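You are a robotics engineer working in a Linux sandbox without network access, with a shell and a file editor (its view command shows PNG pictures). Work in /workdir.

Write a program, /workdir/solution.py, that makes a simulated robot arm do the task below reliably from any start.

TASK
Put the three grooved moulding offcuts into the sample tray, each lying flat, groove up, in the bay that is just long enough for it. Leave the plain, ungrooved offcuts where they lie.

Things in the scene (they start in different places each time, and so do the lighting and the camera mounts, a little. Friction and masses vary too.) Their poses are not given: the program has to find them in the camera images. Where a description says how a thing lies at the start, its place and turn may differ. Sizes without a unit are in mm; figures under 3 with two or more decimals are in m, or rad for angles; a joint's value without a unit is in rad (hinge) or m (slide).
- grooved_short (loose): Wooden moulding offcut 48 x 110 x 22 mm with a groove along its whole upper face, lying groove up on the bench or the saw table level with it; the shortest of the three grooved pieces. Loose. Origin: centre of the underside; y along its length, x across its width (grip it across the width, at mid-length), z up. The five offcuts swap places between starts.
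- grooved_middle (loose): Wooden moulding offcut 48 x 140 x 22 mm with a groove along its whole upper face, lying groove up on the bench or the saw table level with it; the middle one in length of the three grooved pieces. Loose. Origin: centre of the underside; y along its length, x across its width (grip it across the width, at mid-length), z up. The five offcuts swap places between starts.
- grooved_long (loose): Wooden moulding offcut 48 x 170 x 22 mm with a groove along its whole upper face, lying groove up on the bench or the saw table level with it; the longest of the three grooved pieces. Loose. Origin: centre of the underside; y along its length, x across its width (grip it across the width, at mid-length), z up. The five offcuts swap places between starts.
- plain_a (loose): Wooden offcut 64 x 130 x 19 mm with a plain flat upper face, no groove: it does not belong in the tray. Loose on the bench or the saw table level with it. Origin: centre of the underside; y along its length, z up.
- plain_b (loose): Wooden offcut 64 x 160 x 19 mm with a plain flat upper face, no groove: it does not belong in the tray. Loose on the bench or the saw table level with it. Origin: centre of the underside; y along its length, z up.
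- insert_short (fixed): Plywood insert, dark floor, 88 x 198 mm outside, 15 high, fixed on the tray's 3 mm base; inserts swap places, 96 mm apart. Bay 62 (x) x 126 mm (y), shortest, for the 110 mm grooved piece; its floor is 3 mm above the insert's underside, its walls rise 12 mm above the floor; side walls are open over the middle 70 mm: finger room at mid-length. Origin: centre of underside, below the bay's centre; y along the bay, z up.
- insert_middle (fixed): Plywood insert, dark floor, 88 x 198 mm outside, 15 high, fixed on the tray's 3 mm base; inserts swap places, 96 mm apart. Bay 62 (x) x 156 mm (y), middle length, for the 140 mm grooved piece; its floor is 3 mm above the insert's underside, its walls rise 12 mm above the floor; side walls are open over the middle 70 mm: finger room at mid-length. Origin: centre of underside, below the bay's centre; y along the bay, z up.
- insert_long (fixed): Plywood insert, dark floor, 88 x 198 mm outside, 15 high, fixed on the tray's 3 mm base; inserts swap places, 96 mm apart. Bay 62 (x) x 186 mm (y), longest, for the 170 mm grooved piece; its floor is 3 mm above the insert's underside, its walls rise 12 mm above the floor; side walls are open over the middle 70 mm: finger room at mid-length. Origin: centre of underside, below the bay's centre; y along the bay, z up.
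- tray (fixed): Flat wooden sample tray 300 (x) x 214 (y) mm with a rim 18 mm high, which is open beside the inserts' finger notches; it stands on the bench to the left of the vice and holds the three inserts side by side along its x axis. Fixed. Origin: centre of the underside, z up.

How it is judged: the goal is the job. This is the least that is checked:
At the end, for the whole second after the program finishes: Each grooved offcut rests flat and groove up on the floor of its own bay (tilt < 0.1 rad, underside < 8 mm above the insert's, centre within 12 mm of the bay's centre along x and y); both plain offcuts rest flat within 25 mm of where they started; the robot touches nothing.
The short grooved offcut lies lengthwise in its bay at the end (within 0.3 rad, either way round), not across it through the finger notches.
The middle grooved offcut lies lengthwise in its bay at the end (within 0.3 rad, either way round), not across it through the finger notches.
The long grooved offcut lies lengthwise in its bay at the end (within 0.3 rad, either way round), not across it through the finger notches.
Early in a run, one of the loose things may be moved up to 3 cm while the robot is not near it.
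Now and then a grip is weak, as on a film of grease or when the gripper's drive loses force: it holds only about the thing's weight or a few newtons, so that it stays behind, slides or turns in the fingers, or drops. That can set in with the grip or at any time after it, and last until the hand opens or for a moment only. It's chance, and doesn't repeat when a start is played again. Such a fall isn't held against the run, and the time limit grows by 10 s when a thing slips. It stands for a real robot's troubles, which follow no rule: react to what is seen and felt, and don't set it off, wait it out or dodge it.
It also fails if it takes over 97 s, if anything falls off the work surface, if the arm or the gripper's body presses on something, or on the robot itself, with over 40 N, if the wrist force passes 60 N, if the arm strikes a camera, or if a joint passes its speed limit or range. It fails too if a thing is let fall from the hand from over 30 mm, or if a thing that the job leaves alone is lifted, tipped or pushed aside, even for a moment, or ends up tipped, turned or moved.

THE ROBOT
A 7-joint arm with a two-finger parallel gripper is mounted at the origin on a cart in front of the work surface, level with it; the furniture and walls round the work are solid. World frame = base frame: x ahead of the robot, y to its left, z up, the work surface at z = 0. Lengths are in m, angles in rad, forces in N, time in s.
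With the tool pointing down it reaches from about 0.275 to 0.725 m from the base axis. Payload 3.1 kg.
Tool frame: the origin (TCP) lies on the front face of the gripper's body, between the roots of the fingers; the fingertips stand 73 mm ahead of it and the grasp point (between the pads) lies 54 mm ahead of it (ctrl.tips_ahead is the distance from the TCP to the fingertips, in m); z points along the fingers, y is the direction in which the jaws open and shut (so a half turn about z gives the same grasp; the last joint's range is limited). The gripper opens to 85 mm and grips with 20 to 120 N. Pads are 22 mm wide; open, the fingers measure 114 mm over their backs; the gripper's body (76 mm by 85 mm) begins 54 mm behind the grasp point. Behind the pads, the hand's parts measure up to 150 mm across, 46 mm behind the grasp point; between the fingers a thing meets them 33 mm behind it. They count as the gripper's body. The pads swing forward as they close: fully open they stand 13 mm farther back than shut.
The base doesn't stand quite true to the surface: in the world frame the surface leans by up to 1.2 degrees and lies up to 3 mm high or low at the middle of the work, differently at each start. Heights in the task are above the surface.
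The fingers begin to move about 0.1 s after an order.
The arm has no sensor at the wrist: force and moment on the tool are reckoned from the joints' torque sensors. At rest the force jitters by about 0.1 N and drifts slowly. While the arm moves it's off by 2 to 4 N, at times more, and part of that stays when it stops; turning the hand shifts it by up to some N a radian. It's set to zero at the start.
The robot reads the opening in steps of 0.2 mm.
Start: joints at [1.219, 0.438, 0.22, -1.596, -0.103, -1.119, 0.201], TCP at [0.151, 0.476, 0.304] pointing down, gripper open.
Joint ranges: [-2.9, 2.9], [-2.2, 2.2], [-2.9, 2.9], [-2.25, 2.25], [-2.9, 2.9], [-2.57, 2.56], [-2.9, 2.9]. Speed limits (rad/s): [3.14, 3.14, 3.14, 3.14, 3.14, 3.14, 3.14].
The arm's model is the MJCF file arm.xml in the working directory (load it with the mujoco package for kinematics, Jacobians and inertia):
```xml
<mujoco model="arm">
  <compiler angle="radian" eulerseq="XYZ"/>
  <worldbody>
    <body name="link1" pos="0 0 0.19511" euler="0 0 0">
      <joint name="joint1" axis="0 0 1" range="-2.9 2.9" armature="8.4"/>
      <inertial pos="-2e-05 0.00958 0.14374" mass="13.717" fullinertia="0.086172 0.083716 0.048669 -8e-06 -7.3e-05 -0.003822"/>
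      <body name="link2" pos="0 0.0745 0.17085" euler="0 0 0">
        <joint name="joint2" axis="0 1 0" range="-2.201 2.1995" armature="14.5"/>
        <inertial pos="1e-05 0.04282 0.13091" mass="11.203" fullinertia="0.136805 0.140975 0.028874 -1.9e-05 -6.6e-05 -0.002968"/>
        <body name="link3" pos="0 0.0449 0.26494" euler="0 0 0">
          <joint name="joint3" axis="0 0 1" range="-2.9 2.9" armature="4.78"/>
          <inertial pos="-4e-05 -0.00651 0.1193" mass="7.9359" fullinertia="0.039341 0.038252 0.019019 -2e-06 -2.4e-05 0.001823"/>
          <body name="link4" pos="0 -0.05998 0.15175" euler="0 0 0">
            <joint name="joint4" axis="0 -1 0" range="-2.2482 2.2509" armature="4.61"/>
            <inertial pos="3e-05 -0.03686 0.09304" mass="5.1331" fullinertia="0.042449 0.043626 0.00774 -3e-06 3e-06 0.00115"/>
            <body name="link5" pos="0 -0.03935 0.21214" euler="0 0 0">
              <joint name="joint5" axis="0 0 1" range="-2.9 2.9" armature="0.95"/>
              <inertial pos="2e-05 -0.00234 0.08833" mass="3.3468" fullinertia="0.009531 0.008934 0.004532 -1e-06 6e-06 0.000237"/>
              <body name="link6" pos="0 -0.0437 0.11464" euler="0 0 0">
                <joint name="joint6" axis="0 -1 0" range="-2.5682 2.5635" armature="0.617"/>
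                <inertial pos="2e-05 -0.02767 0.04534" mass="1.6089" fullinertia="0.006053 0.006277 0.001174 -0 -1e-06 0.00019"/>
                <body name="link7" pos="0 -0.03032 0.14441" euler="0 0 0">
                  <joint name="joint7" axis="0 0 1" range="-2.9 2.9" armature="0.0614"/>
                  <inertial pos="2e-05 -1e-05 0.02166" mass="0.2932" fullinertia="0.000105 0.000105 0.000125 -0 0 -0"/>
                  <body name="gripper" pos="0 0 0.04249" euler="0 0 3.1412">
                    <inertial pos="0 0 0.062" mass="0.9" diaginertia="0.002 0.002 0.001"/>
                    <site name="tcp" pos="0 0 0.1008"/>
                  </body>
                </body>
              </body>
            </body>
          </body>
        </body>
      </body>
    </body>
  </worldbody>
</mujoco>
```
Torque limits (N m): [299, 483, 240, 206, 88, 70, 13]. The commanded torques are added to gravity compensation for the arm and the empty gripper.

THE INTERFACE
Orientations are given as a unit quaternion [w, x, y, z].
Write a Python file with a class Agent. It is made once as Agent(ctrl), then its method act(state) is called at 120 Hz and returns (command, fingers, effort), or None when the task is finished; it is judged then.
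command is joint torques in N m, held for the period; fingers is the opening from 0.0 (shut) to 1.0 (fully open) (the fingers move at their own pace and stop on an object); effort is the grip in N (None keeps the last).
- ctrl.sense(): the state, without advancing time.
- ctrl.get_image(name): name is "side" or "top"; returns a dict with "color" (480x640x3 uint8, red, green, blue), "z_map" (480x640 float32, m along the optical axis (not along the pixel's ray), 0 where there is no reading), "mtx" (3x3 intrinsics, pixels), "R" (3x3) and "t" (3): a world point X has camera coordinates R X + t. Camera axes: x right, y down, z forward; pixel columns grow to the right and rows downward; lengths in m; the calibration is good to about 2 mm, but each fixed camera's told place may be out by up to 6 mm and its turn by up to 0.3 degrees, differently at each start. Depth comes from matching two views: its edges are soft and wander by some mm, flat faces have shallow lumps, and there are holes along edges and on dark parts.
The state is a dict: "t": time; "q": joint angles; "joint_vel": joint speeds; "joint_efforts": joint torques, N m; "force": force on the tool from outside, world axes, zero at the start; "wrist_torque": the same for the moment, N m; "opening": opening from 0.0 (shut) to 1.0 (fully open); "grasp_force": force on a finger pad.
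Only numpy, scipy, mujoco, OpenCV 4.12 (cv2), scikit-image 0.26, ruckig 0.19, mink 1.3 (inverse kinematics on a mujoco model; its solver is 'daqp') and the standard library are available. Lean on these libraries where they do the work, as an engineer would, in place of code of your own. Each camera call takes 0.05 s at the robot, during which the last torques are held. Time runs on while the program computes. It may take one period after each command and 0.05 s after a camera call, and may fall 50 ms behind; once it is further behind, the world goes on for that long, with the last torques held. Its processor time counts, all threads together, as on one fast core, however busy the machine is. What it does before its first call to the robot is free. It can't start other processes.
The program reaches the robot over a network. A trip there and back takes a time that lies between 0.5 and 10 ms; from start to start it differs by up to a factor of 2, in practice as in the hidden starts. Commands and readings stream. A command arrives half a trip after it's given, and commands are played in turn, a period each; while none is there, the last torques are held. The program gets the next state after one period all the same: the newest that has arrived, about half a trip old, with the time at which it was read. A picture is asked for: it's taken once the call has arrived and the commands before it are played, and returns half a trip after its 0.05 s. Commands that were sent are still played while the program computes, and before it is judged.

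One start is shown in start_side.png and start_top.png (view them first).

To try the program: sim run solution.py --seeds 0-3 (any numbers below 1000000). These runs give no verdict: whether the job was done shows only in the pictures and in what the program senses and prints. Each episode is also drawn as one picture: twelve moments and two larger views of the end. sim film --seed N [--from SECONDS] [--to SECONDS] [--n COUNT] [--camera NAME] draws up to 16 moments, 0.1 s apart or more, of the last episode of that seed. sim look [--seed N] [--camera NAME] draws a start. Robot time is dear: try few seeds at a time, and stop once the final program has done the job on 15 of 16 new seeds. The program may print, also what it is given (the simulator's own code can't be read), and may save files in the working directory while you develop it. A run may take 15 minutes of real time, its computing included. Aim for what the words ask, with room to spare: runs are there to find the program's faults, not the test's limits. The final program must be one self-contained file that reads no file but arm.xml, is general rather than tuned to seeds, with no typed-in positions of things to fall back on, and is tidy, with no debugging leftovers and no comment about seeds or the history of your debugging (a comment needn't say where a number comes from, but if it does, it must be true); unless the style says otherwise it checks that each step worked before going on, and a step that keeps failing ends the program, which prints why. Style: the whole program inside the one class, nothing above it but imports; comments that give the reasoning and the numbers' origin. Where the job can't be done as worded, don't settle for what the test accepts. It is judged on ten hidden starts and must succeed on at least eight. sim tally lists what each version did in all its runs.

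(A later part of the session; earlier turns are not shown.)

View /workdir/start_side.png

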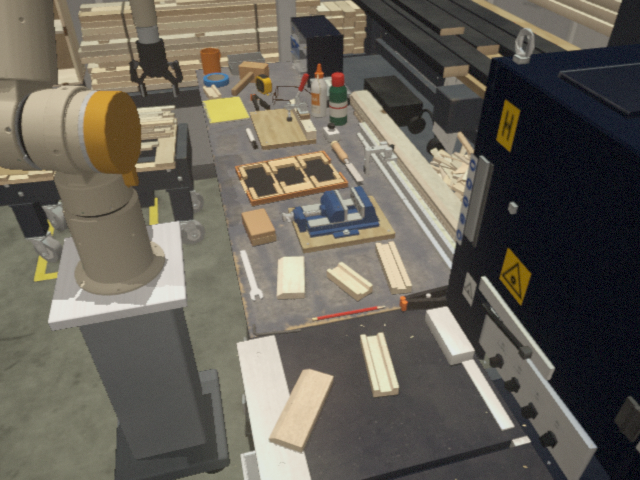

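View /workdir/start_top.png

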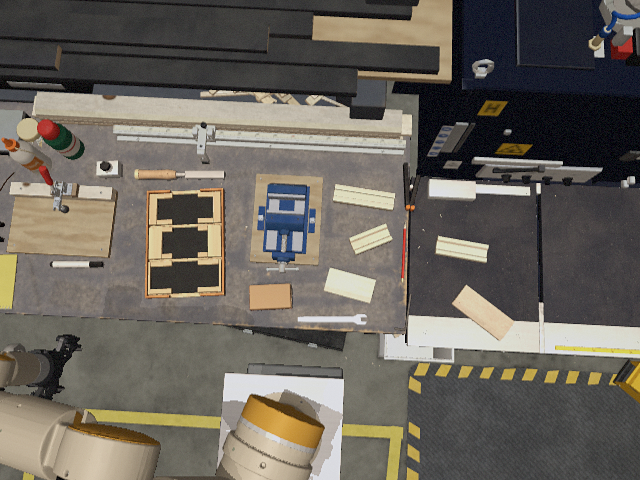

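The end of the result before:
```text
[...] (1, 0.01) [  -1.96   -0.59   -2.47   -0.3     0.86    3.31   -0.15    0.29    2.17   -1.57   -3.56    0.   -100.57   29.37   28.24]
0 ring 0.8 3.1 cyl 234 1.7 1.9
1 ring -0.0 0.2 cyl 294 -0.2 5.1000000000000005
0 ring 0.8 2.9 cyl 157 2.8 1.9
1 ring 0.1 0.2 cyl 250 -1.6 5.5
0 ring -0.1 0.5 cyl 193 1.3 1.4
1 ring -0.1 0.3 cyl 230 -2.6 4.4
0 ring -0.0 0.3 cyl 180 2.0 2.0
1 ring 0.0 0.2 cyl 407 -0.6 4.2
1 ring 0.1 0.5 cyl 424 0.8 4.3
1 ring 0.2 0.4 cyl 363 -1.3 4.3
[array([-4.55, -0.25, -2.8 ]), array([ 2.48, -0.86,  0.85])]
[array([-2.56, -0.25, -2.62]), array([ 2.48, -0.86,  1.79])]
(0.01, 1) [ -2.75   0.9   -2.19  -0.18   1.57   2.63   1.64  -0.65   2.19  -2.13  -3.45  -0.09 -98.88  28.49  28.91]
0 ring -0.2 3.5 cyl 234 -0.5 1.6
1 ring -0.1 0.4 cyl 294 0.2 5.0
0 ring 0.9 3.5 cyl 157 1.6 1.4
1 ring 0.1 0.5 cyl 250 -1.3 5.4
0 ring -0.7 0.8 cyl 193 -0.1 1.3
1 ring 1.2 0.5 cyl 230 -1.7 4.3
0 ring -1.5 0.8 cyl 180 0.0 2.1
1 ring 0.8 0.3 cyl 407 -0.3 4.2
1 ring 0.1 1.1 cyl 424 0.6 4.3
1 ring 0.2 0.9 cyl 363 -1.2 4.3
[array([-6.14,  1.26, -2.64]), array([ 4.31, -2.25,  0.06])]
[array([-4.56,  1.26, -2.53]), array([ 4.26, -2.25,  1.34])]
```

```bash
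cd /workdir; cat > solution.py <<'E'
import itertools

import cv2
import mink
import mujoco
import numpy as np
import ruckig
from scipy import ndimage
from scipy.interpolate import CubicSpline
from scipy.spatial.transform import Rotation


class Agent:
    """Puts the three grooved offcuts into their bays.

    The top camera is first calibrated against the robot's own wrist. Then one loop
    runs: stand clear, look, and move a piece that is not yet seated in its bay. A piece
    that slipped, fell or was moved is simply found again by the next look.

    Places are given in the bench frame: the world frame leaned and lifted so that z = 0
    is the surface that the top camera sees. A hand pose is the vector (x, y, z, yaw,
    lean_x, lean_y): the place of the shut fingertips, the heading of a held piece's
    length, and the rotation vector that tips the hand away from straight down.
    The steps are generators that yield once per control period.
    """

    class Failure(Exception):
        """A step that cannot be made to work; it ends the program."""

    # The things, from the task's description (m).
    LENGTH = {"short": 0.110, "middle": 0.140, "long": 0.170}
    WIDTH, THICK = 0.048, 0.022
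    BAY_WIDTH, BAY_EXTRA, BAY_PITCH = 0.062, 0.016, 0.096
    BAY_FLOOR, BAY_TOP, NOTCH = 0.006, 0.018, 0.070   # heights include the 3 mm base

    # The hand, from the task's description: stroke, (114 - 85) / 2 for a finger, and reach.
    STROKE, FINGER, REACH = 0.085, 0.0145, 0.725
    # From arm.xml: how far the flange lies behind the TCP.
    FLANGE = 0.1008
    # Measured in pictures of the arm: the grey neck that ends at the flange, and the
    # housing of joint 6, a cylinder along that joint's axis.
    NECK_RADIUS, WRIST_RADIUS, WRIST_SPAN = 0.0293, 0.052, (-0.06, 0.12)

    TIP_HEIGHT = 0.007   # fingertips above a held piece's underside: leaves 15 mm of grip
    GRIP = 50.0          # N; ample for a piece of about 1 N
    TRIES = 4            # per piece

    # Joint friction, fitted to the torques of free moves (N m, and N m s / rad).
    DRY_FRICTION = np.array([16.8, 27.1, 7.9, 9.2, 3.6, 3.3, 0.58])
    WET_FRICTION = np.array([9.5, 14.0, 5.5, 5.7, 1.6, 0.9, 0.33])
    # Servo bandwidth (rad/s), kept well below what a delay of about 20 ms would allow.
    BANDWIDTH = np.array([18.0, 18.0, 18.0, 18.0, 22.0, 22.0, 25.0])
    PERIOD = 1 / 120

    # The maps cover what the arm can reach in front of it, and a margin.
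    CELL = 0.004
    GRID = np.stack(np.meshgrid(np.arange(0.2, 0.85, CELL), np.arange(-0.78, 0.78, CELL),
                                indexing="ij"), -1)

    def __init__(self, ctrl):
        self.ctrl = ctrl
        self.model = mujoco.MjModel.from_xml_path("arm.xml")
        self.model.opt.gravity[:] = 0   # the robot compensates gravity itself
        self.data = mujoco.MjData(self.model)
        self.arm = mink.Configuration(self.model)
        self.tool_task = mink.FrameTask("tcp", "site", 1.0, 0.4)
        # The spare degree of freedom keeps joint 3 near zero, which is elbow up.
        self.elbow_task = mink.PostureTask(self.model, [0, 0, 0.02, 0, 0, 0, 0])
        self.elbow_task.set_target(np.zeros(7))
        self.limits = [mink.ConfigurationLimit(self.model, min_distance_from_limits=0.04)]

        self.state = ctrl.sense()
        self.q_ref = self.state["q"].copy()
        self.v_ref, self.a_ref, self.integral = np.zeros(7), np.zeros(7), np.zeros(7)
        self.resting = False
        self.opening = self.STROKE
        self.job = self.run()

    def act(self, state):
        self.state = state
        try:
            next(self.job)
        except StopIteration:
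            return None
        except self.Failure as why:
            print(f"Stopped at {state['t']:.1f} s: {why}")
            return None
        return self.torques(), self.opening / self.STROKE, self.GRIP

    def report(self, text):
        print(f"{self.state['t']:5.1f} s  {text}")

    # ------------------------------------------------------------------ the job

    def run(self):
        yield from self.survey()
        home = self.pose.copy()   # at the start the arm hides neither pieces nor tray
        yield from self.calibrate()
        tries = dict.fromkeys(self.LENGTH, 0)
        while True:
            yield from self.travel(home)
            yield from self.look()
            pieces = self.find_pieces(self.height - self.bare)
            to_do = [n for n in pieces if not self.is_seated(n, pieces[n])]
            if not to_do:
                break
            # The piece with most finger room goes first: it may free a neighbour.
            grasps = {n: self.plan_grasp(n, pieces[n]) for n in to_do if tries[n] < self.TRIES}
            grasps = {n: g for n, g in grasps.items() if g}
            if not grasps:
                raise self.Failure(f"out of tries, reach or finger room for: {', '.join(to_do)}")
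            name = max(grasps, key=lambda n: grasps[n]["room"])
            tries[name] += 1
            if (yield from self.pick(name, grasps[name])):
                yield from self.place(name, grasps[name])
        missing = [n for n in self.LENGTH if n not in pieces]
        if missing:
            raise self.Failure(f"not seen lying groove up anywhere: {', '.join(missing)}")
        self.report("all three pieces are seen seated in their bays")

    def survey(self):
        """Learn the bench's plane, the bays, the fixed scene and the obstacles."""
        self.to_world = np.eye(4)
        yield from self.look(frames=6)
        self.to_world = self.fit_bench()
        self.to_base = self.to_world.copy()
        self.digest()
        self.bays = self.find_bays()
        pieces = self.find_pieces(self.height)
        if len(pieces) < len(self.LENGTH):
            raise self.Failure(f"of the grooved pieces I see only: {', '.join(pieces) or 'none'}")

        # With the scene's own heights known, a piece can be found wherever it comes to lie.
        self.bare = self.height.copy()
        for name, piece in pieces.items():
            self.bare[self.covers(self.GRID, name, piece, 0.008)] = 0

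        # The timber rack and the saw reach up to the wrist. They stand beyond x = 0.4,
        # which keeps the arm itself out of this map; the opening removes stray readings.
        tall = ndimage.binary_opening((self.tops > 0.25) & (self.GRID[..., 0] > 0.4), iterations=2)
        self.wrist_room = ndimage.distance_transform_edt(~tall) * self.CELL
        bench = ndimage.binary_closing(self.tops > -0.03, iterations=4)
        self.edge_room = ndimage.distance_transform_edt(bench) * self.CELL
        in_reach = (np.linalg.norm(self.GRID, axis=-1) < self.REACH) & (self.tops < 0.25)
        self.cruise = np.sort(self.tops[in_reach & (self.GRID[..., 0] > 0.3)])[-50] + 0.05

        tips, axes = self.measured_tips()
        self.pose = np.r_[self.apply(np.linalg.inv(self.to_base), tips),
                          np.arctan2(axes[1, 0], axes[0, 0]), 0, 0]

    def calibrate(self):
        """Find the camera's error (up to 14 mm here, twice the play in a bay).

        The wrist is shown to the camera on both sides of the work, with the hand tipped
        outwards so that the forearm does not hide it. The small rigid motion that carries
        the seen places onto the true ones is then solved for.
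        """
        eye = self.apply(self.to_world, self.eye)
        rows, errors = [], []
        for side in (-1, 1):
            for azimuth in side * np.array([0.6, 0.45, 0.75]):
                out = np.array([np.cos(azimuth), np.sin(azimuth)])
                yield from self.travel(np.r_[0.65 * out, self.cruise + 0.01, azimuth,
                                             0.75 * out[1], -0.75 * out[0]])
                yield from self.wait(0.15)
                yield from self.rest()
                picture = self.photograph("top", 3)
                seen, true = self.find_flange(picture)
                if seen is not None:
                    break
            else:
                raise self.Failure("the wrist cannot be found in the top camera's picture")
            rows.append(np.c_[np.eye(3), np.cross(np.eye(3), seen - eye).T])
            errors.append(true - seen)
        # Priors of about half the stated bounds (6 mm, 0.3 degrees) against a reading good
        # to 1 mm settle the turn about the line through both places, which is not seen.
        prior = np.diag(0.001 / np.repeat([0.003, 0.0026], 3))
        shift, turn = np.split(np.linalg.lstsq(np.vstack(rows + [prior]),
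                                               np.r_[np.ravel(errors), np.zeros(6)], rcond=None)[0], 2)
        turn = Rotation.from_rotvec(turn).as_matrix()
        self.to_base = self.frame(turn, eye + shift - turn @ eye) @ self.to_world
        self.report(f"camera error at the wrist (mm): {np.round(np.array(errors) * 1000, 1).tolist()}")

    def pick(self, name, grasp):
        """Grip a piece and lift it off; returns whether it is in the hand."""
        above = self.backed_off(grasp["pose"], 0.05)
        self.opening = grasp["opening"]
        yield from self.travel(above)
        if (yield from self.has_changed(grasp["pose"])):
            self.report(f"something by the {name} piece has moved; looking again")
            return False
        if not (yield from self.move([grasp["pose"]], speed=0.06, stop=self.force_guard(12))):
            self.report(f"the fingers met something beside the {name} piece")
        else:
            yield from self.set_fingers(0)
            if self.is_holding():
                yield from self.move([self.pose + [0, 0, 0.035, 0, 0, 0]], speed=0.15,
                                     stop=lambda: not self.is_holding())
                if self.is_holding():
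                    return True
            self.report(f"no firm grip on the {name} piece")
        yield from self.let_go(grasp["opening"])
        return False

    def place(self, name, grasp):
        """Carry the held piece to its bay and set it down by touch."""
        target = grasp["target"]
        path = self.plan_carry(name, grasp)
        lost = lambda: not self.is_holding()
        # The last 20 mm are slow: a piece that is out of line meets the 12 mm walls there.
        arrived = ((yield from self.move(path, speed=0.4, stop=lost))
                   and (yield from self.move([target + [0, 0, 0.02, 0, 0, 0]], speed=0.12, stop=lost)))
        if not arrived:
            self.report(f"the {name} piece slipped on the way")
            yield from self.let_go(self.WIDTH + 0.016)
            return
        touched = yield from self.touch_down(target[2] - 0.008, speed=0.015)
        self.report(f"{name} piece " + ("set down" if touched else "met nothing")
                    + f" {1000 * (self.pose[2] - target[2]):+.1f} mm from the bay's floor")
        yield from self.release(self.WIDTH + 0.016)

    def let_go(self, opening):
        """Give up a grip. Whatever is still between the fingers is first set down."""
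        if self.state["opening"] * self.STROKE > 0.01 and self.opening == 0:
            yield from self.touch_down(0.003, speed=0.03)
        yield from self.release(opening)

    def touch_down(self, lowest, speed):
        """Lower the hand until it feels support; returns whether it did."""
        goal = self.pose.copy()
        goal[2] = min(lowest, goal[2])
        return not (yield from self.move([goal], speed=speed, stop=self.force_guard(9)))

    def release(self, opening):
        yield from self.set_fingers(opening)
        yield from self.move([self.backed_off(self.pose, 0.04)], speed=0.2)

    def is_holding(self):
        return (abs(self.state["opening"] * self.STROKE - self.WIDTH) < 0.006
                and self.state["grasp_force"] > 0.3 * self.GRIP)

    def is_seated(self, name, piece):
        """Whether the piece lies flat inside its bay's walls (2 mm allowed for the camera).

        One that rests on a wall has its centre at least 6 mm too high.
        """
        local = np.linalg.inv(self.bays[name]) @ piece
        corners = self.apply(local, self.corners(self.LENGTH[name], self.WIDTH))
        half_bay = np.array([self.LENGTH[name] + self.BAY_EXTRA, self.BAY_WIDTH]) / 2
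        return bool((abs(corners[:, :2]) < half_bay + 0.002).all() and local[2, 3] < 0.004)

    # ------------------------------------------------------------------ planning

    def plan_grasp(self, name, piece):
        """Where and how wide to grip, and the hand's pose in the bay; None if there is no way."""
        local = self.apply(np.linalg.inv(piece), self.cloud)
        local = local[(abs(local[:, :2]) < 0.09).all(1) & (local[:, 2] > self.TIP_HEIGHT + 0.002)]
        best = None
        # The 22 mm pads still enter the bay's 70 mm notch when 16 mm off the middle.
        for along in (0, 0.008, -0.008, 0.016, -0.016):
            beside = local[abs(local[:, 0] - along) < 0.015, 1]
            gaps = []
            for side in (1, -1):
                # The piece's own soft edge fills the first 7 mm; five readings make an obstacle.
                gap = side * beside - self.WIDTH / 2
                gaps.append(min(np.sort(np.r_[gap[gap > 0.007], np.ones(5)])[4], 0.032))
            room = min(gaps) - 0.25 * abs(along)
            if best is None or room > best[0]:
                best = room, along, np.array(gaps)
        room, along, gaps = best
        if gaps.min() < 0.011:
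            return None
        play = np.clip((gaps - self.FINGER) / 2, 0.0025, 0.009)   # each finger centred in its gap

        pose = self.pose_on(piece, [along, (play[0] - play[1]) / 2, self.TIP_HEIGHT], self.pose[3])
        pose = self.lean_clear(pose)
        if pose is None:
            return None
        # The closing pads square the piece in the hand, except for its pitch about the
        # jaws' axis; that pitch and the grip's place along the piece must be kept in the bay.
        in_piece = piece[:3, :3].T @ self.hand_axes(pose)
        pitch = Rotation.from_rotvec([0, np.arctan2(-in_piece[0, 2], -in_piece[2, 2]), 0]).as_matrix()
        pose[2] += 0.02 * abs(in_piece[1, 2])   # a rolled hand carries one fingertip lower
        options = []
        for half_turn in (np.eye(4), np.diag([-1.0, -1, 1, 1])):
            bay = self.bays[name] @ half_turn
            heading = np.sign(in_piece[0, 0])
            axes = bay[:3, :3] @ pitch @ np.diag([heading, heading, 1])
            tips = self.apply(bay, np.array([along, 0, self.TIP_HEIGHT]))
            target = np.r_[tips, self.yaw_and_lean(axes)]
            azimuth = np.arctan2(tips[1], tips[0])
            target[3] = azimuth + (target[3] - azimuth + np.pi) % (2 * np.pi) - np.pi
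            if abs(target[3] - azimuth) < 2.6:   # joint 7 turns by about yaw - azimuth
                options.append(target)
        target = min(options, key=lambda option: abs(option[3] - pose[3]))
        return {"pose": pose, "target": target, "opening": self.WIDTH + play.sum(),
                "room": room, "piece": piece}

    def pose_on(self, piece, point, near_yaw):
        """The hand square on a piece, the way round that is nearer and that joint 7 allows."""
        pose = np.r_[self.apply(piece, np.array(point)), self.yaw_and_lean(piece[:3, :3])]
        yaws = pose[3] + np.pi * np.arange(-2, 3)
        yaws = yaws[abs(yaws - np.arctan2(pose[1], pose[0])) < 2.6]
        pose[3] = yaws[np.argmin(abs(yaws - near_yaw))]
        return pose

    def lean_clear(self, pose):
        """Tip the wrist back towards the base until it reaches and clears the rack by 15 mm."""
        out = pose[:2] / np.linalg.norm(pose[:2])
        for lean in np.arange(0, 0.4, 0.02):
            leaned = pose + np.r_[0, 0, 0, 0, lean * out[1], -lean * out[0]]
            raised = leaned + [0, 0, 0.06, 0, 0, 0]
            q = self.solve(raised, self.q_ref)
            if q is None or abs(q[3]) < 0.45:   # a nearly straight elbow needs great joint speed
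                continue
            wrist = self.arm.get_transform_frame_to_world("link6", "body").as_matrix()
            housing = self.apply(np.linalg.inv(self.to_base) @ wrist,
                                 np.outer(np.linspace(*self.WRIST_SPAN, 10), [0, 1, 0]))
            if self.lookup(self.wrist_room, housing).min() > self.WRIST_RADIUS + 0.015:
                return leaned
        return None

    def plan_carry(self, name, grasp):
        """The lowest way to the bay, so that a piece that slips falls little and stays upright.

        Lanes at several distances from the robot are tried. Each is flown 20 mm above
        whatever passes under the piece or the fingers.
        """
        start, goal = self.pose, grasp["target"]
        tops = ndimage.grey_dilation(np.where(self.covers(self.GRID, name, grasp["piece"], 0.008),
                                              0, self.tops), size=3)
        half = self.LENGTH[name] / 2 + 0.01
        outline = np.array([(u, v) for u in np.linspace(-half, half, 15) for v in (-0.026, 0, 0.026)]
                           + [(0, -0.04), (0, 0.04)]) @ [1, 1j]
        best = None
        for lane, enter, leave in itertools.product([None, *np.arange(0.34, 0.6, 0.02)],
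                                                    (0.05, 0.2, 0.35, 0.5), (0.7, 0.9)):
            corners = start + np.outer([0, enter, leave, 1], goal - start)
            if lane is not None:
                corners[1:3, 0] = lane
            corners[1:3, 3:] = goal[3:]   # the piece is turned before it enters the lane
            path = self.rounded(corners)
            under = (path[:, :2] @ [1, 1j])[:, None] + np.exp(1j * path[:, 3:4]) * outline
            height = self.lookup(tops, np.stack([under.real, under.imag], -1)).max()
            length = np.linalg.norm(np.diff(path[:, :2], axis=0), axis=1).sum()
            near_edge = max(0, 0.07 - self.lookup(self.edge_room, path).min())
            cost = height + 0.05 * length + near_edge
            if best is None or cost < best[0]:
                best = cost, height, path
        _, height, path = best
        path[:, 2] = max(height + self.TIP_HEIGHT + 0.02, start[2], goal[2] + 0.03)
        return path

    def travel(self, goal):
        """Move the empty hand on an arc round the base, above everything on the bench."""
        start = self.pose.copy()
        height = max(self.cruise, start[2], goal[2])
        ends = []
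        for end in (start, goal):
            # Far out, the rack is in the wrist's way: climb and sink nearer the base.
            up = end.copy()
            up[0] = min(up[0], 0.58)
            up[2] = max(self.cruise, end[2])
            ends.append(up)
        share = np.linspace(0, 1, 12)
        arc = ends[0] + np.outer(share, ends[1] - ends[0])
        polar = np.array([[np.hypot(*end[:2]), np.arctan2(end[1], end[0])] for end in ends])
        radius, azimuth = (polar[0] + np.outer(share, polar[1] - polar[0])).T
        radius = np.minimum(radius, 0.58 / np.cos(azimuth))
        arc[:, 0], arc[:, 1] = radius * np.cos(azimuth), radius * np.sin(azimuth)
        if not (yield from self.move(self.rounded(np.vstack([start, arc, goal])), speed=0.7,
                                     stop=self.force_guard(25))):
            raise self.Failure("the hand ran into something")

    def backed_off(self, pose, distance):
        return pose - np.r_[distance * self.hand_axes(pose)[:, 2], 0, 0, 0]

    @staticmethod
    def resampled(poses, step):
        """Evenly spaced poses along straight lines, counting a radian as 0.15 m."""
        poses = np.asarray(poses)
        legs = np.linalg.norm(np.diff(poses, axis=0) * [1, 1, 1, 0.15, 0.3, 0.3], axis=1)
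        at = np.r_[0, np.cumsum(legs + 1e-9)]
        even = np.linspace(0, at[-1], max(int(at[-1] / step), 3) + 1)
        return np.column_stack([np.interp(even, at, column) for column in poses.T])

    def rounded(self, poses):
        """Straight lines with their corners rounded over about 30 mm; the ends stay put."""
        padded = np.pad(self.resampled(poses, 0.015), ((8, 8), (0, 0)), "reflect", reflect_type="odd")
        return ndimage.gaussian_filter1d(padded, 2, axis=0)[8:-8]

    # ------------------------------------------------------------------ seeing

    def photograph(self, camera, frames):
        """The mean of several pictures: most of the 4 mm depth noise differs between them."""
        shots = [self.ctrl.get_image(camera) for _ in range(frames)]
        readings = sum((shot["z_map"] > 0).astype(np.float32) for shot in shots)
        depth = sum(shot["z_map"] for shot in shots) / np.maximum(readings, 1)
        return dict(shots[0], z_map=cv2.medianBlur(depth, 3),
                    color=sum(shot["color"].astype(np.float32) for shot in shots) / frames)

    def look(self, frames=4):
        yield from self.rest()
        self.side = self.photograph("side", 1)
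        self.top = self.photograph("top", frames)
        self.digest()

    def digest(self):
        """Make the point cloud and the height maps from the last top picture."""
        points, valid = self.points_of(self.top), self.top["z_map"] > 0
        self.eye = self.apply(np.linalg.inv(self.to_world), -self.top["R"].T @ self.top["t"])
        inside = (points[..., :2] > self.GRID[0, 0]).all(-1) & (points[..., :2] < self.GRID[-1, -1]).all(-1)
        self.cloud = points[valid & inside]
        # 'height' is smooth and true for things as high as a piece; 'tops' has the
        # highest reading of each cell, in its true place, for keeping clear of things.
        self.height = self.plan_view(np.where(valid, points[..., 2], 0).astype(np.float32), self.THICK)
        self.tops = np.full(self.GRID.shape[:2], -1.0)
        np.maximum.at(self.tops, self.cells(self.cloud), self.cloud[:, 2])

    def points_of(self, picture):
        """Each pixel's point, in the bench frame."""
        rows, columns = np.indices(picture["z_map"].shape)
        rays = np.dstack([columns, rows, np.ones_like(rows)]) @ np.linalg.inv(picture["mtx"]).T
        to_bench = np.linalg.inv(self.frame(picture["R"], picture["t"]) @ self.to_world)
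        return self.apply(to_bench, rays * picture["z_map"][..., None])

    def sample(self, image, points, picture=None):
        """An image's values where an (n, m, 3) array of bench points appears in the top camera."""
        picture = picture or self.top
        seen = self.apply(self.frame(picture["R"], picture["t"]) @ self.to_world, points) @ picture["mtx"].T
        return cv2.remap(image, (seen[..., :2] / seen[..., 2:]).astype(np.float32), None, cv2.INTER_LINEAR)

    def plan_view(self, image, z):
        return self.sample(image, np.dstack([self.GRID, np.full(self.GRID.shape[:2], z)]))

    def fit_bench(self):
        """The bench frame: a plane fit in a shrinking band, which sheds what lies on the bench."""
        points = self.cloud[::3]
        design = np.c_[points[:, :2], np.ones(len(points))]
        plane = np.zeros(3)
        for band in (0.025, 0.015, 0.01, 0.007, 0.005, 0.005, 0.004, 0.004):
            near = abs(points[:, 2] - design @ plane) < band
            plane = np.linalg.lstsq(design[near], points[near, 2], rcond=None)[0]
        return self.frame(Rotation.from_rotvec([plane[1], -plane[0], 0]).as_matrix(), [0, 0, plane[2]])

    def rectangles(self, mask, width, lengths):
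        """Rectangles in a 0..1 map, best first, as (score, key of the length, x, y, yaw).

        Each of the four sides adds a quarter of the step across it, so a rectangle is
        found even where it touches something else, and a wrong length scores less.
        """
        offsets = np.stack(np.meshgrid(*[np.arange(-28, 29) * self.CELL] * 2, indexing="ij"), -1)
        shapes = list(itertools.product(lengths, np.arange(0, np.pi, np.pi / 30)))
        scores = []
        for key, yaw in shapes:
            beyond_end = abs(offsets @ [np.cos(yaw), np.sin(yaw)]) - lengths[key] / 2
            beyond_side = abs(offsets @ [-np.sin(yaw), np.cos(yaw)]) - width / 2
            kernel = 0
            for across, along in ((beyond_end, beyond_side), (beyond_side, beyond_end)):
                for sign in (1, -1):
                    strip = np.clip(1 - abs(sign * across + 0.007) / 0.006, 0, None) * (along < -0.002)
                    kernel = kernel + sign * strip / strip.sum() / 2
            scores.append(cv2.filter2D(mask.astype(np.float32), -1, kernel.astype(np.float32)))
        scores = np.array(scores)
        best = scores.max(0)
        found = []
        for cell in map(tuple, np.argwhere((best == ndimage.maximum_filter(best, 11)) & (best > 0.45))):
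            key, yaw = shapes[scores[(..., *cell)].argmax()]
            found.append((best[cell], key, *self.GRID[cell], yaw))
        return sorted(found, reverse=True)

    def fit_edges(self, place, inner, outer):
        """Shift and turn a frame in its plane for the most colour contrast between pairs
        of points that straddle the edges. Colour edges are far sharper than depth's."""
        steps = np.array(list(itertools.product(range(-3, 4), repeat=3)), float)
        pairs = np.vstack([inner, outer])
        for shift, turn in ((0.002, 0.02), (0.0008, 0.008), (0.0003, 0.003)):
            trials = np.array([place @ self.flat_frame(*step * [shift, shift, turn], 0) for step in steps])
            points = pairs @ trials[:, :3, :3].transpose(0, 2, 1) + trials[:, None, :3, 3]
            colours = self.sample(self.top["color"], points)
            contrast = np.linalg.norm(colours[:, :len(inner)] - colours[:, len(inner):], axis=-1)
            place = trials[contrast.sum(1).argmax()]
        return place

    @staticmethod
    def outline(length, width):
        """Points along a rectangle's sides, and the outward direction at each."""
        points, normals = [], []
        for sign in (1, -1):
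            for u in np.linspace(-0.45, 0.45, 16):
                points.append([u * length, sign * width / 2, 0])
                normals.append([0, sign, 0])
            for v in np.linspace(-0.4, 0.4, 10):
                points.append([sign * length / 2, v * width, 0])
                normals.append([sign, 0, 0])
        return np.array(points), np.array(normals, float)

    def find_bays(self):
        """Frames on the three bays' floors (x along the bay), from their dark rectangles."""
        grey = self.plan_view(self.top["color"].mean(-1), self.BAY_TOP)
        # A floor is dark against the bright plywood round it, whatever the lighting.
        light = ndimage.maximum_filter(ndimage.uniform_filter(grey, 2), 25)
        dark = np.clip((0.7 - grey / np.maximum(light, 1)) / 0.3, 0, 1)
        lengths = {name: length + self.BAY_EXTRA for name, length in self.LENGTH.items()}
        found = self.rectangles(dark, self.BAY_WIDTH, lengths)[:10]
        for row in itertools.permutations(found, 3):
            names, centres = [bay[1] for bay in row], np.array([bay[2:4] for bay in row])
            across = (centres[2] - centres[0]) / 2
            if (len(set(names)) == 3 and abs(np.linalg.norm(across) - self.BAY_PITCH) < 0.008
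                    and np.linalg.norm(centres[1] - centres.mean(0)) < 0.008):
                break
        else:
            raise self.Failure("the tray's three bays cannot be found")
        tray = self.flat_frame(*centres.mean(0), np.arctan2(-across[0], across[1]), self.BAY_FLOOR)
        offsets = [self.flat_frame(0, i * self.BAY_PITCH, 0, 0) for i in (-1, 0, 1)]
        inner, outer = [], []
        for name, offset in zip(names, offsets):
            points, normals = self.outline(lengths[name], self.BAY_WIDTH)
            walled = abs(points[:, 0]) > self.NOTCH / 2 + 0.003
            points, normals = self.apply(offset, points[walled]), normals[walled]
            top = points + [0, 0, self.BAY_TOP - self.BAY_FLOOR]
            # Where the camera sees a wall's inner face, the dark floor begins at its foot.
            face_seen = self.faces_camera(tray, points, -normals)
            inner.append(np.where(face_seen, points, top) - 0.002 * normals)
            outer.append(top + 0.002 * normals)
        tray = self.fit_edges(tray, np.vstack(inner), np.vstack(outer))
        return {name: tray @ offset for name, offset in zip(names, offsets)}

    def faces_camera(self, place, points, normals):
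        to_eye = self.apply(np.linalg.inv(place), self.eye) - points
        return (to_eye * normals).sum(1, keepdims=True) > 0

    def find_pieces(self, raised):
        """Frames (underside's centre, x along the piece) of the grooved pieces in a height map."""
        mask = np.clip((raised - 0.005) / 0.010, 0, 1)
        pieces = {}
        for _, name, x, y, yaw in self.rectangles(mask, self.WIDTH, self.LENGTH):
            if name not in pieces:
                piece = self.fit_piece(self.LENGTH[name], x, y, yaw)
                if piece is not None:
                    pieces[name] = piece
        return pieces

    def fit_piece(self, length, x, y, yaw):
        """Refine a candidate's frame; None if its top has no groove."""
        piece = self.flat_frame(x, y, yaw, 0)
        near = self.cloud[np.linalg.norm(self.cloud[:, :2] - [x, y], axis=1) < 0.13]
        points, normals = self.outline(length, self.WIDTH)
        top = points + [0, 0, self.THICK]
        for _ in range(2):
            # Readings are chosen by where their lines of sight cross the supposed top face.
            local, eye = (self.apply(np.linalg.inv(piece), p) for p in (near, self.eye))
            crossing = eye + (local - eye) * ((self.THICK - eye[2]) / (local[:, 2:] - eye[2]))
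            on_top = (abs(crossing[:, 0]) < length / 2 - 0.008) & (abs(crossing[:, 1]) < 0.019)
            if on_top.sum() < 100:
                return None
            u, v, z = local[on_top].T
            in_groove = np.clip((0.012 - abs(crossing[on_top, 1])) / 0.006, 0, 1)
            level, slope_u, slope_v, groove = np.linalg.lstsq(
                np.c_[np.ones_like(u), u, v, -in_groove], z, rcond=None)[0]
            centre = self.apply(piece, eye + (np.array([0, 0, self.THICK]) - eye)
                                * (level - eye[2]) / (self.THICK - eye[2]))
            axes = piece[:3, :3] @ Rotation.from_rotvec(
                [np.arctan(slope_v), -np.arctan(slope_u), 0]).as_matrix()
            piece = self.frame(axes, centre - self.THICK * axes[:, 2])
            self.fitinfo = (piece[2, 3], *axes[2, :2], groove)
            if piece[2, 3] < 0.003:   # this low, it can only lie flat on the bench
                piece = self.flat_frame(*centre[:2], np.arctan2(axes[1, 0], axes[0, 0]), 0)
            # Where the camera sees a side face, the background begins at its foot.
            outer = np.where(self.faces_camera(piece, points, normals), points, top)
            piece = self.fit_edges(piece, top - 0.002 * normals, outer + 0.002 * normals)
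        return piece if groove > 0.002 else None

    def find_flange(self, picture):
        """The flange's centre as the camera places it (None if not seen), and its true place.

        The grey neck meets the black gripper there in a sharp ring, which needs no
        background. It gives the line of sight; depth readings on the neck give the range.
        """
        tips, axes = self.measured_tips()
        true = tips - (self.ctrl.tips_ahead + self.FLANGE) * axes[:, 2]
        to_bench = np.linalg.inv(self.to_world)
        centre, axis = self.apply(to_bench, true), to_bench[:3, :3] @ axes[:, 2]
        sight = (centre - self.eye) / np.linalg.norm(centre - self.eye)
        across = np.cross(axis, sight) / np.linalg.norm(np.cross(axis, sight))
        crest, onward = np.cross(axis, across), np.cross(sight, across)
        angles = np.linspace(-1.1, 1.1, 25)[:, None]
        ring = self.NECK_RADIUS * (np.cos(angles) * crest + np.sin(angles) * across)
        pairs = np.vstack([ring - 0.004 * axis, ring + 0.004 * axis])
        steps = np.array(list(itertools.product(range(-20, 21), repeat=2))) @ [across, onward]
        grey = picture["color"].mean(-1)
        for step in (0.001, 0.0001):
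            trials = centre + step * steps
            neck, gripper = np.split(self.sample(grey, trials[:, None] + pairs, picture), 2, axis=1)
            contrast = ((neck - gripper) / (neck + gripper + 1)).mean(1)
            centre = trials[contrast.argmax()]
        self.ringinfo = contrast.max()
        if contrast.max() < 0.2:
            return None, true
        # A strip along the neck's crest, 20 to 50 mm behind the ring, clear of soft edges.
        strip = centre + ring[8:17] - np.linspace(0.02, 0.05, 10)[:, None, None] * axis
        expected = self.apply(self.frame(picture["R"], picture["t"]) @ self.to_world, strip)[..., 2]
        farther = np.median(self.sample(picture["z_map"], strip, picture) - expected)
        if abs(farther) > 0.02:
            return None, true
        return self.apply(self.to_world, centre + sight * farther * np.linalg.norm(centre - self.eye)
                          / expected.mean()), true

    def has_changed(self, pose):
        """Whether anything near a grasp has moved since the last look.

        The arm now hides it from the top camera, so the side camera's depths are compared.
        """
        yield from self.rest()
        now = self.photograph("side", 1)
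        changed = abs(now["z_map"] - self.side["z_map"]) > 0.012
        for picture in (self.side, now):
            points = self.points_of(picture)
            changed &= ((picture["z_map"] > 0) & (points[..., 2] < pose[2] + 0.025)
                        & (np.linalg.norm(points[..., :2] - pose[:2], axis=-1) < 0.1))
        self.changeinfo = ndimage.binary_opening(changed, np.ones((2, 2))).sum()
        return ndimage.binary_opening(changed, np.ones((2, 2))).sum() > 30

    # ------------------------------------------------------------------ moving

    def torques(self):
        """Computed-torque PID with friction feed-forward."""
        if self.resting:
            self.resting = False
            return np.zeros(7)
        error = self.q_ref - self.state["q"]
        self.integral = np.clip(self.integral + error * self.PERIOD, -0.003, 0.003)
        w = self.BANDWIDTH
        self.data.qpos[:], self.data.qvel[:] = self.state["q"], self.v_ref
        self.data.qacc[:] = (self.a_ref + w ** 2 * error + 0.2 * w ** 3 * self.integral
                             + 1.5 * w * (self.v_ref - self.state["joint_vel"]))
        mujoco.mj_inverse(self.model, self.data)
        # Only 85 % of the dry friction is made up, so that it cannot drive a joint by itself.
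        friction = (0.85 * self.DRY_FRICTION * np.tanh((self.v_ref + 8 * error) / 0.008)
                    + self.WET_FRICTION * self.v_ref)
        return self.data.qfrc_inverse + friction

    def rest(self):
        """Send zero torque before a picture or a long computation: the last torques are
        held meanwhile, and with none, the joints' friction keeps the arm still."""
        self.resting = True
        yield

    def wait(self, seconds):
        end = self.state["t"] + seconds
        while self.state["t"] < end:
            yield

    def set_fingers(self, opening):
        """Order an opening and wait until the fingers have stood still for 0.15 s."""
        self.opening = opening
        yield from self.wait(0.2)   # they begin to move 0.1 s after the order
        for _ in range(12):
            before = self.state["opening"]
            yield from self.wait(0.15)
            if abs(self.state["opening"] - before) * self.STROKE < 0.0005:
                break

    def force_guard(self, limit):
        """A test for a change of force. Limits must lie well above the 2 to 4 N that the
        estimate errs by in motion."""
        before = self.state["force"].copy()
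        return lambda: np.linalg.norm(self.state["force"] - before) > limit

    def move(self, poses, speed, stop=lambda: False):
        """Follow straight lines through the poses. If stop() comes true, brake and return False."""
        yield from self.rest()
        poses = self.resampled([self.pose, *poses], 0.02)
        joints = [self.q_ref]
        for pose in poses[1:]:
            joints.append(self.solve(pose, joints[-1]))
            if joints[-1] is None:
                raise self.Failure(f"the hand cannot reach {np.round(pose, 3).tolist()}")
        # The path's parameter is seconds at full speed, with no joint above half its limit.
        legs = np.maximum(np.linalg.norm(np.diff(poses[:, :3], axis=0), axis=1) / speed,
                          abs(np.diff(joints, axis=0)).max(1) / 1.5)
        at = np.r_[0, np.cumsum(ndimage.gaussian_filter1d(legs, 2) + 1e-4)]
        joints, poses = CubicSpline(at, joints), CubicSpline(at, poses)

        plan, timing = ruckig.InputParameter(1), ruckig.Trajectory(1)
        agility = min(1.2 / speed, 12)   # 1.2 m/s^2 at the hand
        plan.target_position, plan.max_velocity = [at[-1]], [1.0]
        plan.max_acceleration, plan.max_jerk = [agility], [8 * agility]
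        ruckig.Ruckig(1).calculate(plan, timing)
        yield from self.wait(0.02)   # lets the clock catch up with the computing
        began, completed = self.state["t"], True
        while True:
            elapsed = min(self.state["t"] - began, timing.duration)
            (s,), (rate,), (gain,) = timing.at_time(elapsed)
            self.pose, self.q_ref = poses(s), joints(s)
            self.v_ref = joints(s, 1) * rate
            self.a_ref = joints(s, 1) * gain + joints(s, 2) * rate ** 2
            if elapsed >= timing.duration:
                break
            if completed and stop():
                plan.control_interface = ruckig.ControlInterface.Velocity
                plan.current_position, plan.current_velocity = [s], [rate]
                plan.current_acceleration = [gain]
                plan.max_acceleration, plan.max_jerk = [2.5 / speed], [60 / speed]
                ruckig.Ruckig(1).calculate(plan, timing)
                began, completed = self.state["t"], False
            yield
        self.v_ref, self.a_ref = np.zeros(7), np.zeros(7)
        yield from self.wait(0.05)
        return completed

    def solve(self, pose, q):
        """Joint angles for a hand pose, starting from q; None if it is out of reach."""
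        axes = self.hand_axes(pose)
        tool = self.to_base @ self.frame(axes, pose[:3] - self.ctrl.tips_ahead * axes[:, 2])
        self.tool_task.set_target(mink.SE3.from_matrix(tool))
        self.arm.update(q)
        for _ in range(40):
            step = mink.solve_ik(self.arm, [self.tool_task, self.elbow_task], 1.0, "daqp",
                                 damping=1e-4, limits=self.limits)
            self.arm.integrate_inplace(step, 0.3 / max(abs(step).max(), 0.3))
            if abs(step).max() < 1e-4:
                break
        return self.arm.q if np.linalg.norm(self.tool_task.compute_error(self.arm)) < 0.003 else None

    def measured_tips(self):
        """The shut fingertips' place and the tool's axes in the base frame."""
        self.arm.update(self.state["q"])
        tool = self.arm.get_transform_frame_to_world("tcp", "site").as_matrix()
        return tool[:3, 3] + self.ctrl.tips_ahead * tool[:3, 2], tool[:3, :3]

    # ------------------------------------------------------------------ geometry

    @staticmethod
    def hand_axes(pose):
        upright = Rotation.from_rotvec([pose[4], pose[5], 0]) * Rotation.from_rotvec([0, 0, pose[3]])
        return upright.as_matrix() * [1, -1, -1]

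    @staticmethod
    def yaw_and_lean(axes):
        """The last three numbers of the pose whose hand points against these axes' z."""
        lean = Rotation.align_vectors(axes[:, 2], [0, 0, 1])[0]
        heading = lean.inv().apply(axes[:, 0])
        return np.r_[np.arctan2(heading[1], heading[0]), lean.as_rotvec()[:2]]

    @staticmethod
    def frame(axes, origin):
        matrix = np.eye(4)
        matrix[:3, :3], matrix[:3, 3] = axes, origin
        return matrix

    @staticmethod
    def flat_frame(x, y, yaw, z):
        c, s = np.cos(yaw), np.sin(yaw)
        return np.array([[c, -s, 0, x], [s, c, 0, y], [0, 0, 1, z], [0, 0, 0, 1]])

    @staticmethod
    def apply(frame, points):
        return points @ frame[:3, :3].T + frame[:3, 3]

    @staticmethod
    def corners(length, width):
        return np.array([[u * length / 2, v * width / 2, 0] for u in (1, -1) for v in (1, -1)])

    def covers(self, places, name, piece, margin):
        """Which (x, y) places lie under a piece or within a margin of it."""
        local = (places - piece[:2, 3]) @ piece[:2, :2]
        return (abs(local) < np.array([self.LENGTH[name], self.WIDTH]) / 2 + margin).all(-1)

    def cells(self, points):
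        index = np.rint((points[..., :2] - self.GRID[0, 0]) / self.CELL).astype(int)
        index = np.clip(index, 0, np.array(self.GRID.shape[:2]) - 1)
        return index[..., 0], index[..., 1]

    def lookup(self, grid, points):
        return grid[self.cells(points)]
E
cat > dev/off.py <<'E'
import sys,pickle,time,glob,itertools,numpy as np,cv2
sys.path.insert(0,'.');from solution import Agent
np.set_printoptions(precision=3,suppress=True,linewidth=200)
class C:
    tips_ahead=.0726
    def __init__(s,d): s.d=d;s.it={k:itertools.cycle(d[k]) for k in('top','side')}
    def sense(s): return s.d['st']
    def get_image(s,n): return next(s.it[n])
class A(Agent):
    def rectangles(s,*a):
        t=time.time();r=super().rectangles(*a);print('  rects %.2fs'%(time.time()-t),[(round(float(x[0]),2),x[1],round(float(x[2]),2),round(float(x[3]),2)) for x in r]);return r
    def fit_piece(s,*a):
        s.fitinfo=None;r=super().fit_piece(*a);print('    fit',np.array(a),np.array(s.fitinfo or 0)*1e3,r is not None);return r
def draw(a,pieces,S=4):
    im=cv2.resize(a.top['color'][150:350,110:510,::-1].astype('u1'),None,fx=S,fy=S,interpolation=cv2.INTER_CUBIC)
    def poly(P,c):
        X=a.apply(a.frame(a.top['R'],a.top['t'])@a.to_world,P)@a.top['mtx'].T
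        cv2.polylines(im,[(((X[:,:2]/X[:,2:]-[110,150]+.5)*S-.5)*16).astype('i4')],len(P)==4,c,1,cv2.LINE_AA,4)
    for n,p in pieces.items(): poly(a.apply(p,a.corners(a.LENGTH[n],.048)[[0,1,3,2]]+[0,0,.022]),(0,0,255))
    for n,p in a.bays.items(): poly(a.apply(p,a.corners(a.LENGTH[n]+.016,.062)[[0,1,3,2]]+[0,0,.012]),(255,0,255))
    return im,poly
if __name__=='__main__':
  ims=[]
  for f in sorted(glob.glob('dev/cap*.pkl')):
    print(f);a=A(C(pickle.load(open(f,'rb'))));t=time.time();list(a.survey());print(' survey',time.time()-t,a.cruise,a.pose)
    t=time.time();pieces=a.find_pieces(a.height-a.bare);print(time.time()-t);im,poly=draw(a,pieces);home=a.pose.copy()
    for n,p in pieces.items():
        a.pose=home;t=time.time();g=a.plan_grasp(n,p);t1=time.time()-t
        if not g: print('NO GRASP',n);continue
        a.pose=g['pose']+[0,0,.035,0,0,0];t=time.time();path=a.plan_carry(n,g);print(' ',n,g['pose'],g['target'],'%.3f %.3f z %.3f  t %.2f %.2f'%(g['opening'],g['room'],path[0,2],t1,time.time()-t));poly(path[:,:3],(0,255,0))
    ims.append(im)
  cv2.imwrite('dev/a.png',np.vstack(ims[:2]));cv2.imwrite('dev/b.png',np.vstack(ims[4:6]))
E
OMP_NUM_THREADS=1 OPENBLAS_NUM_THREADS=1 python3 dev/off.py
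```

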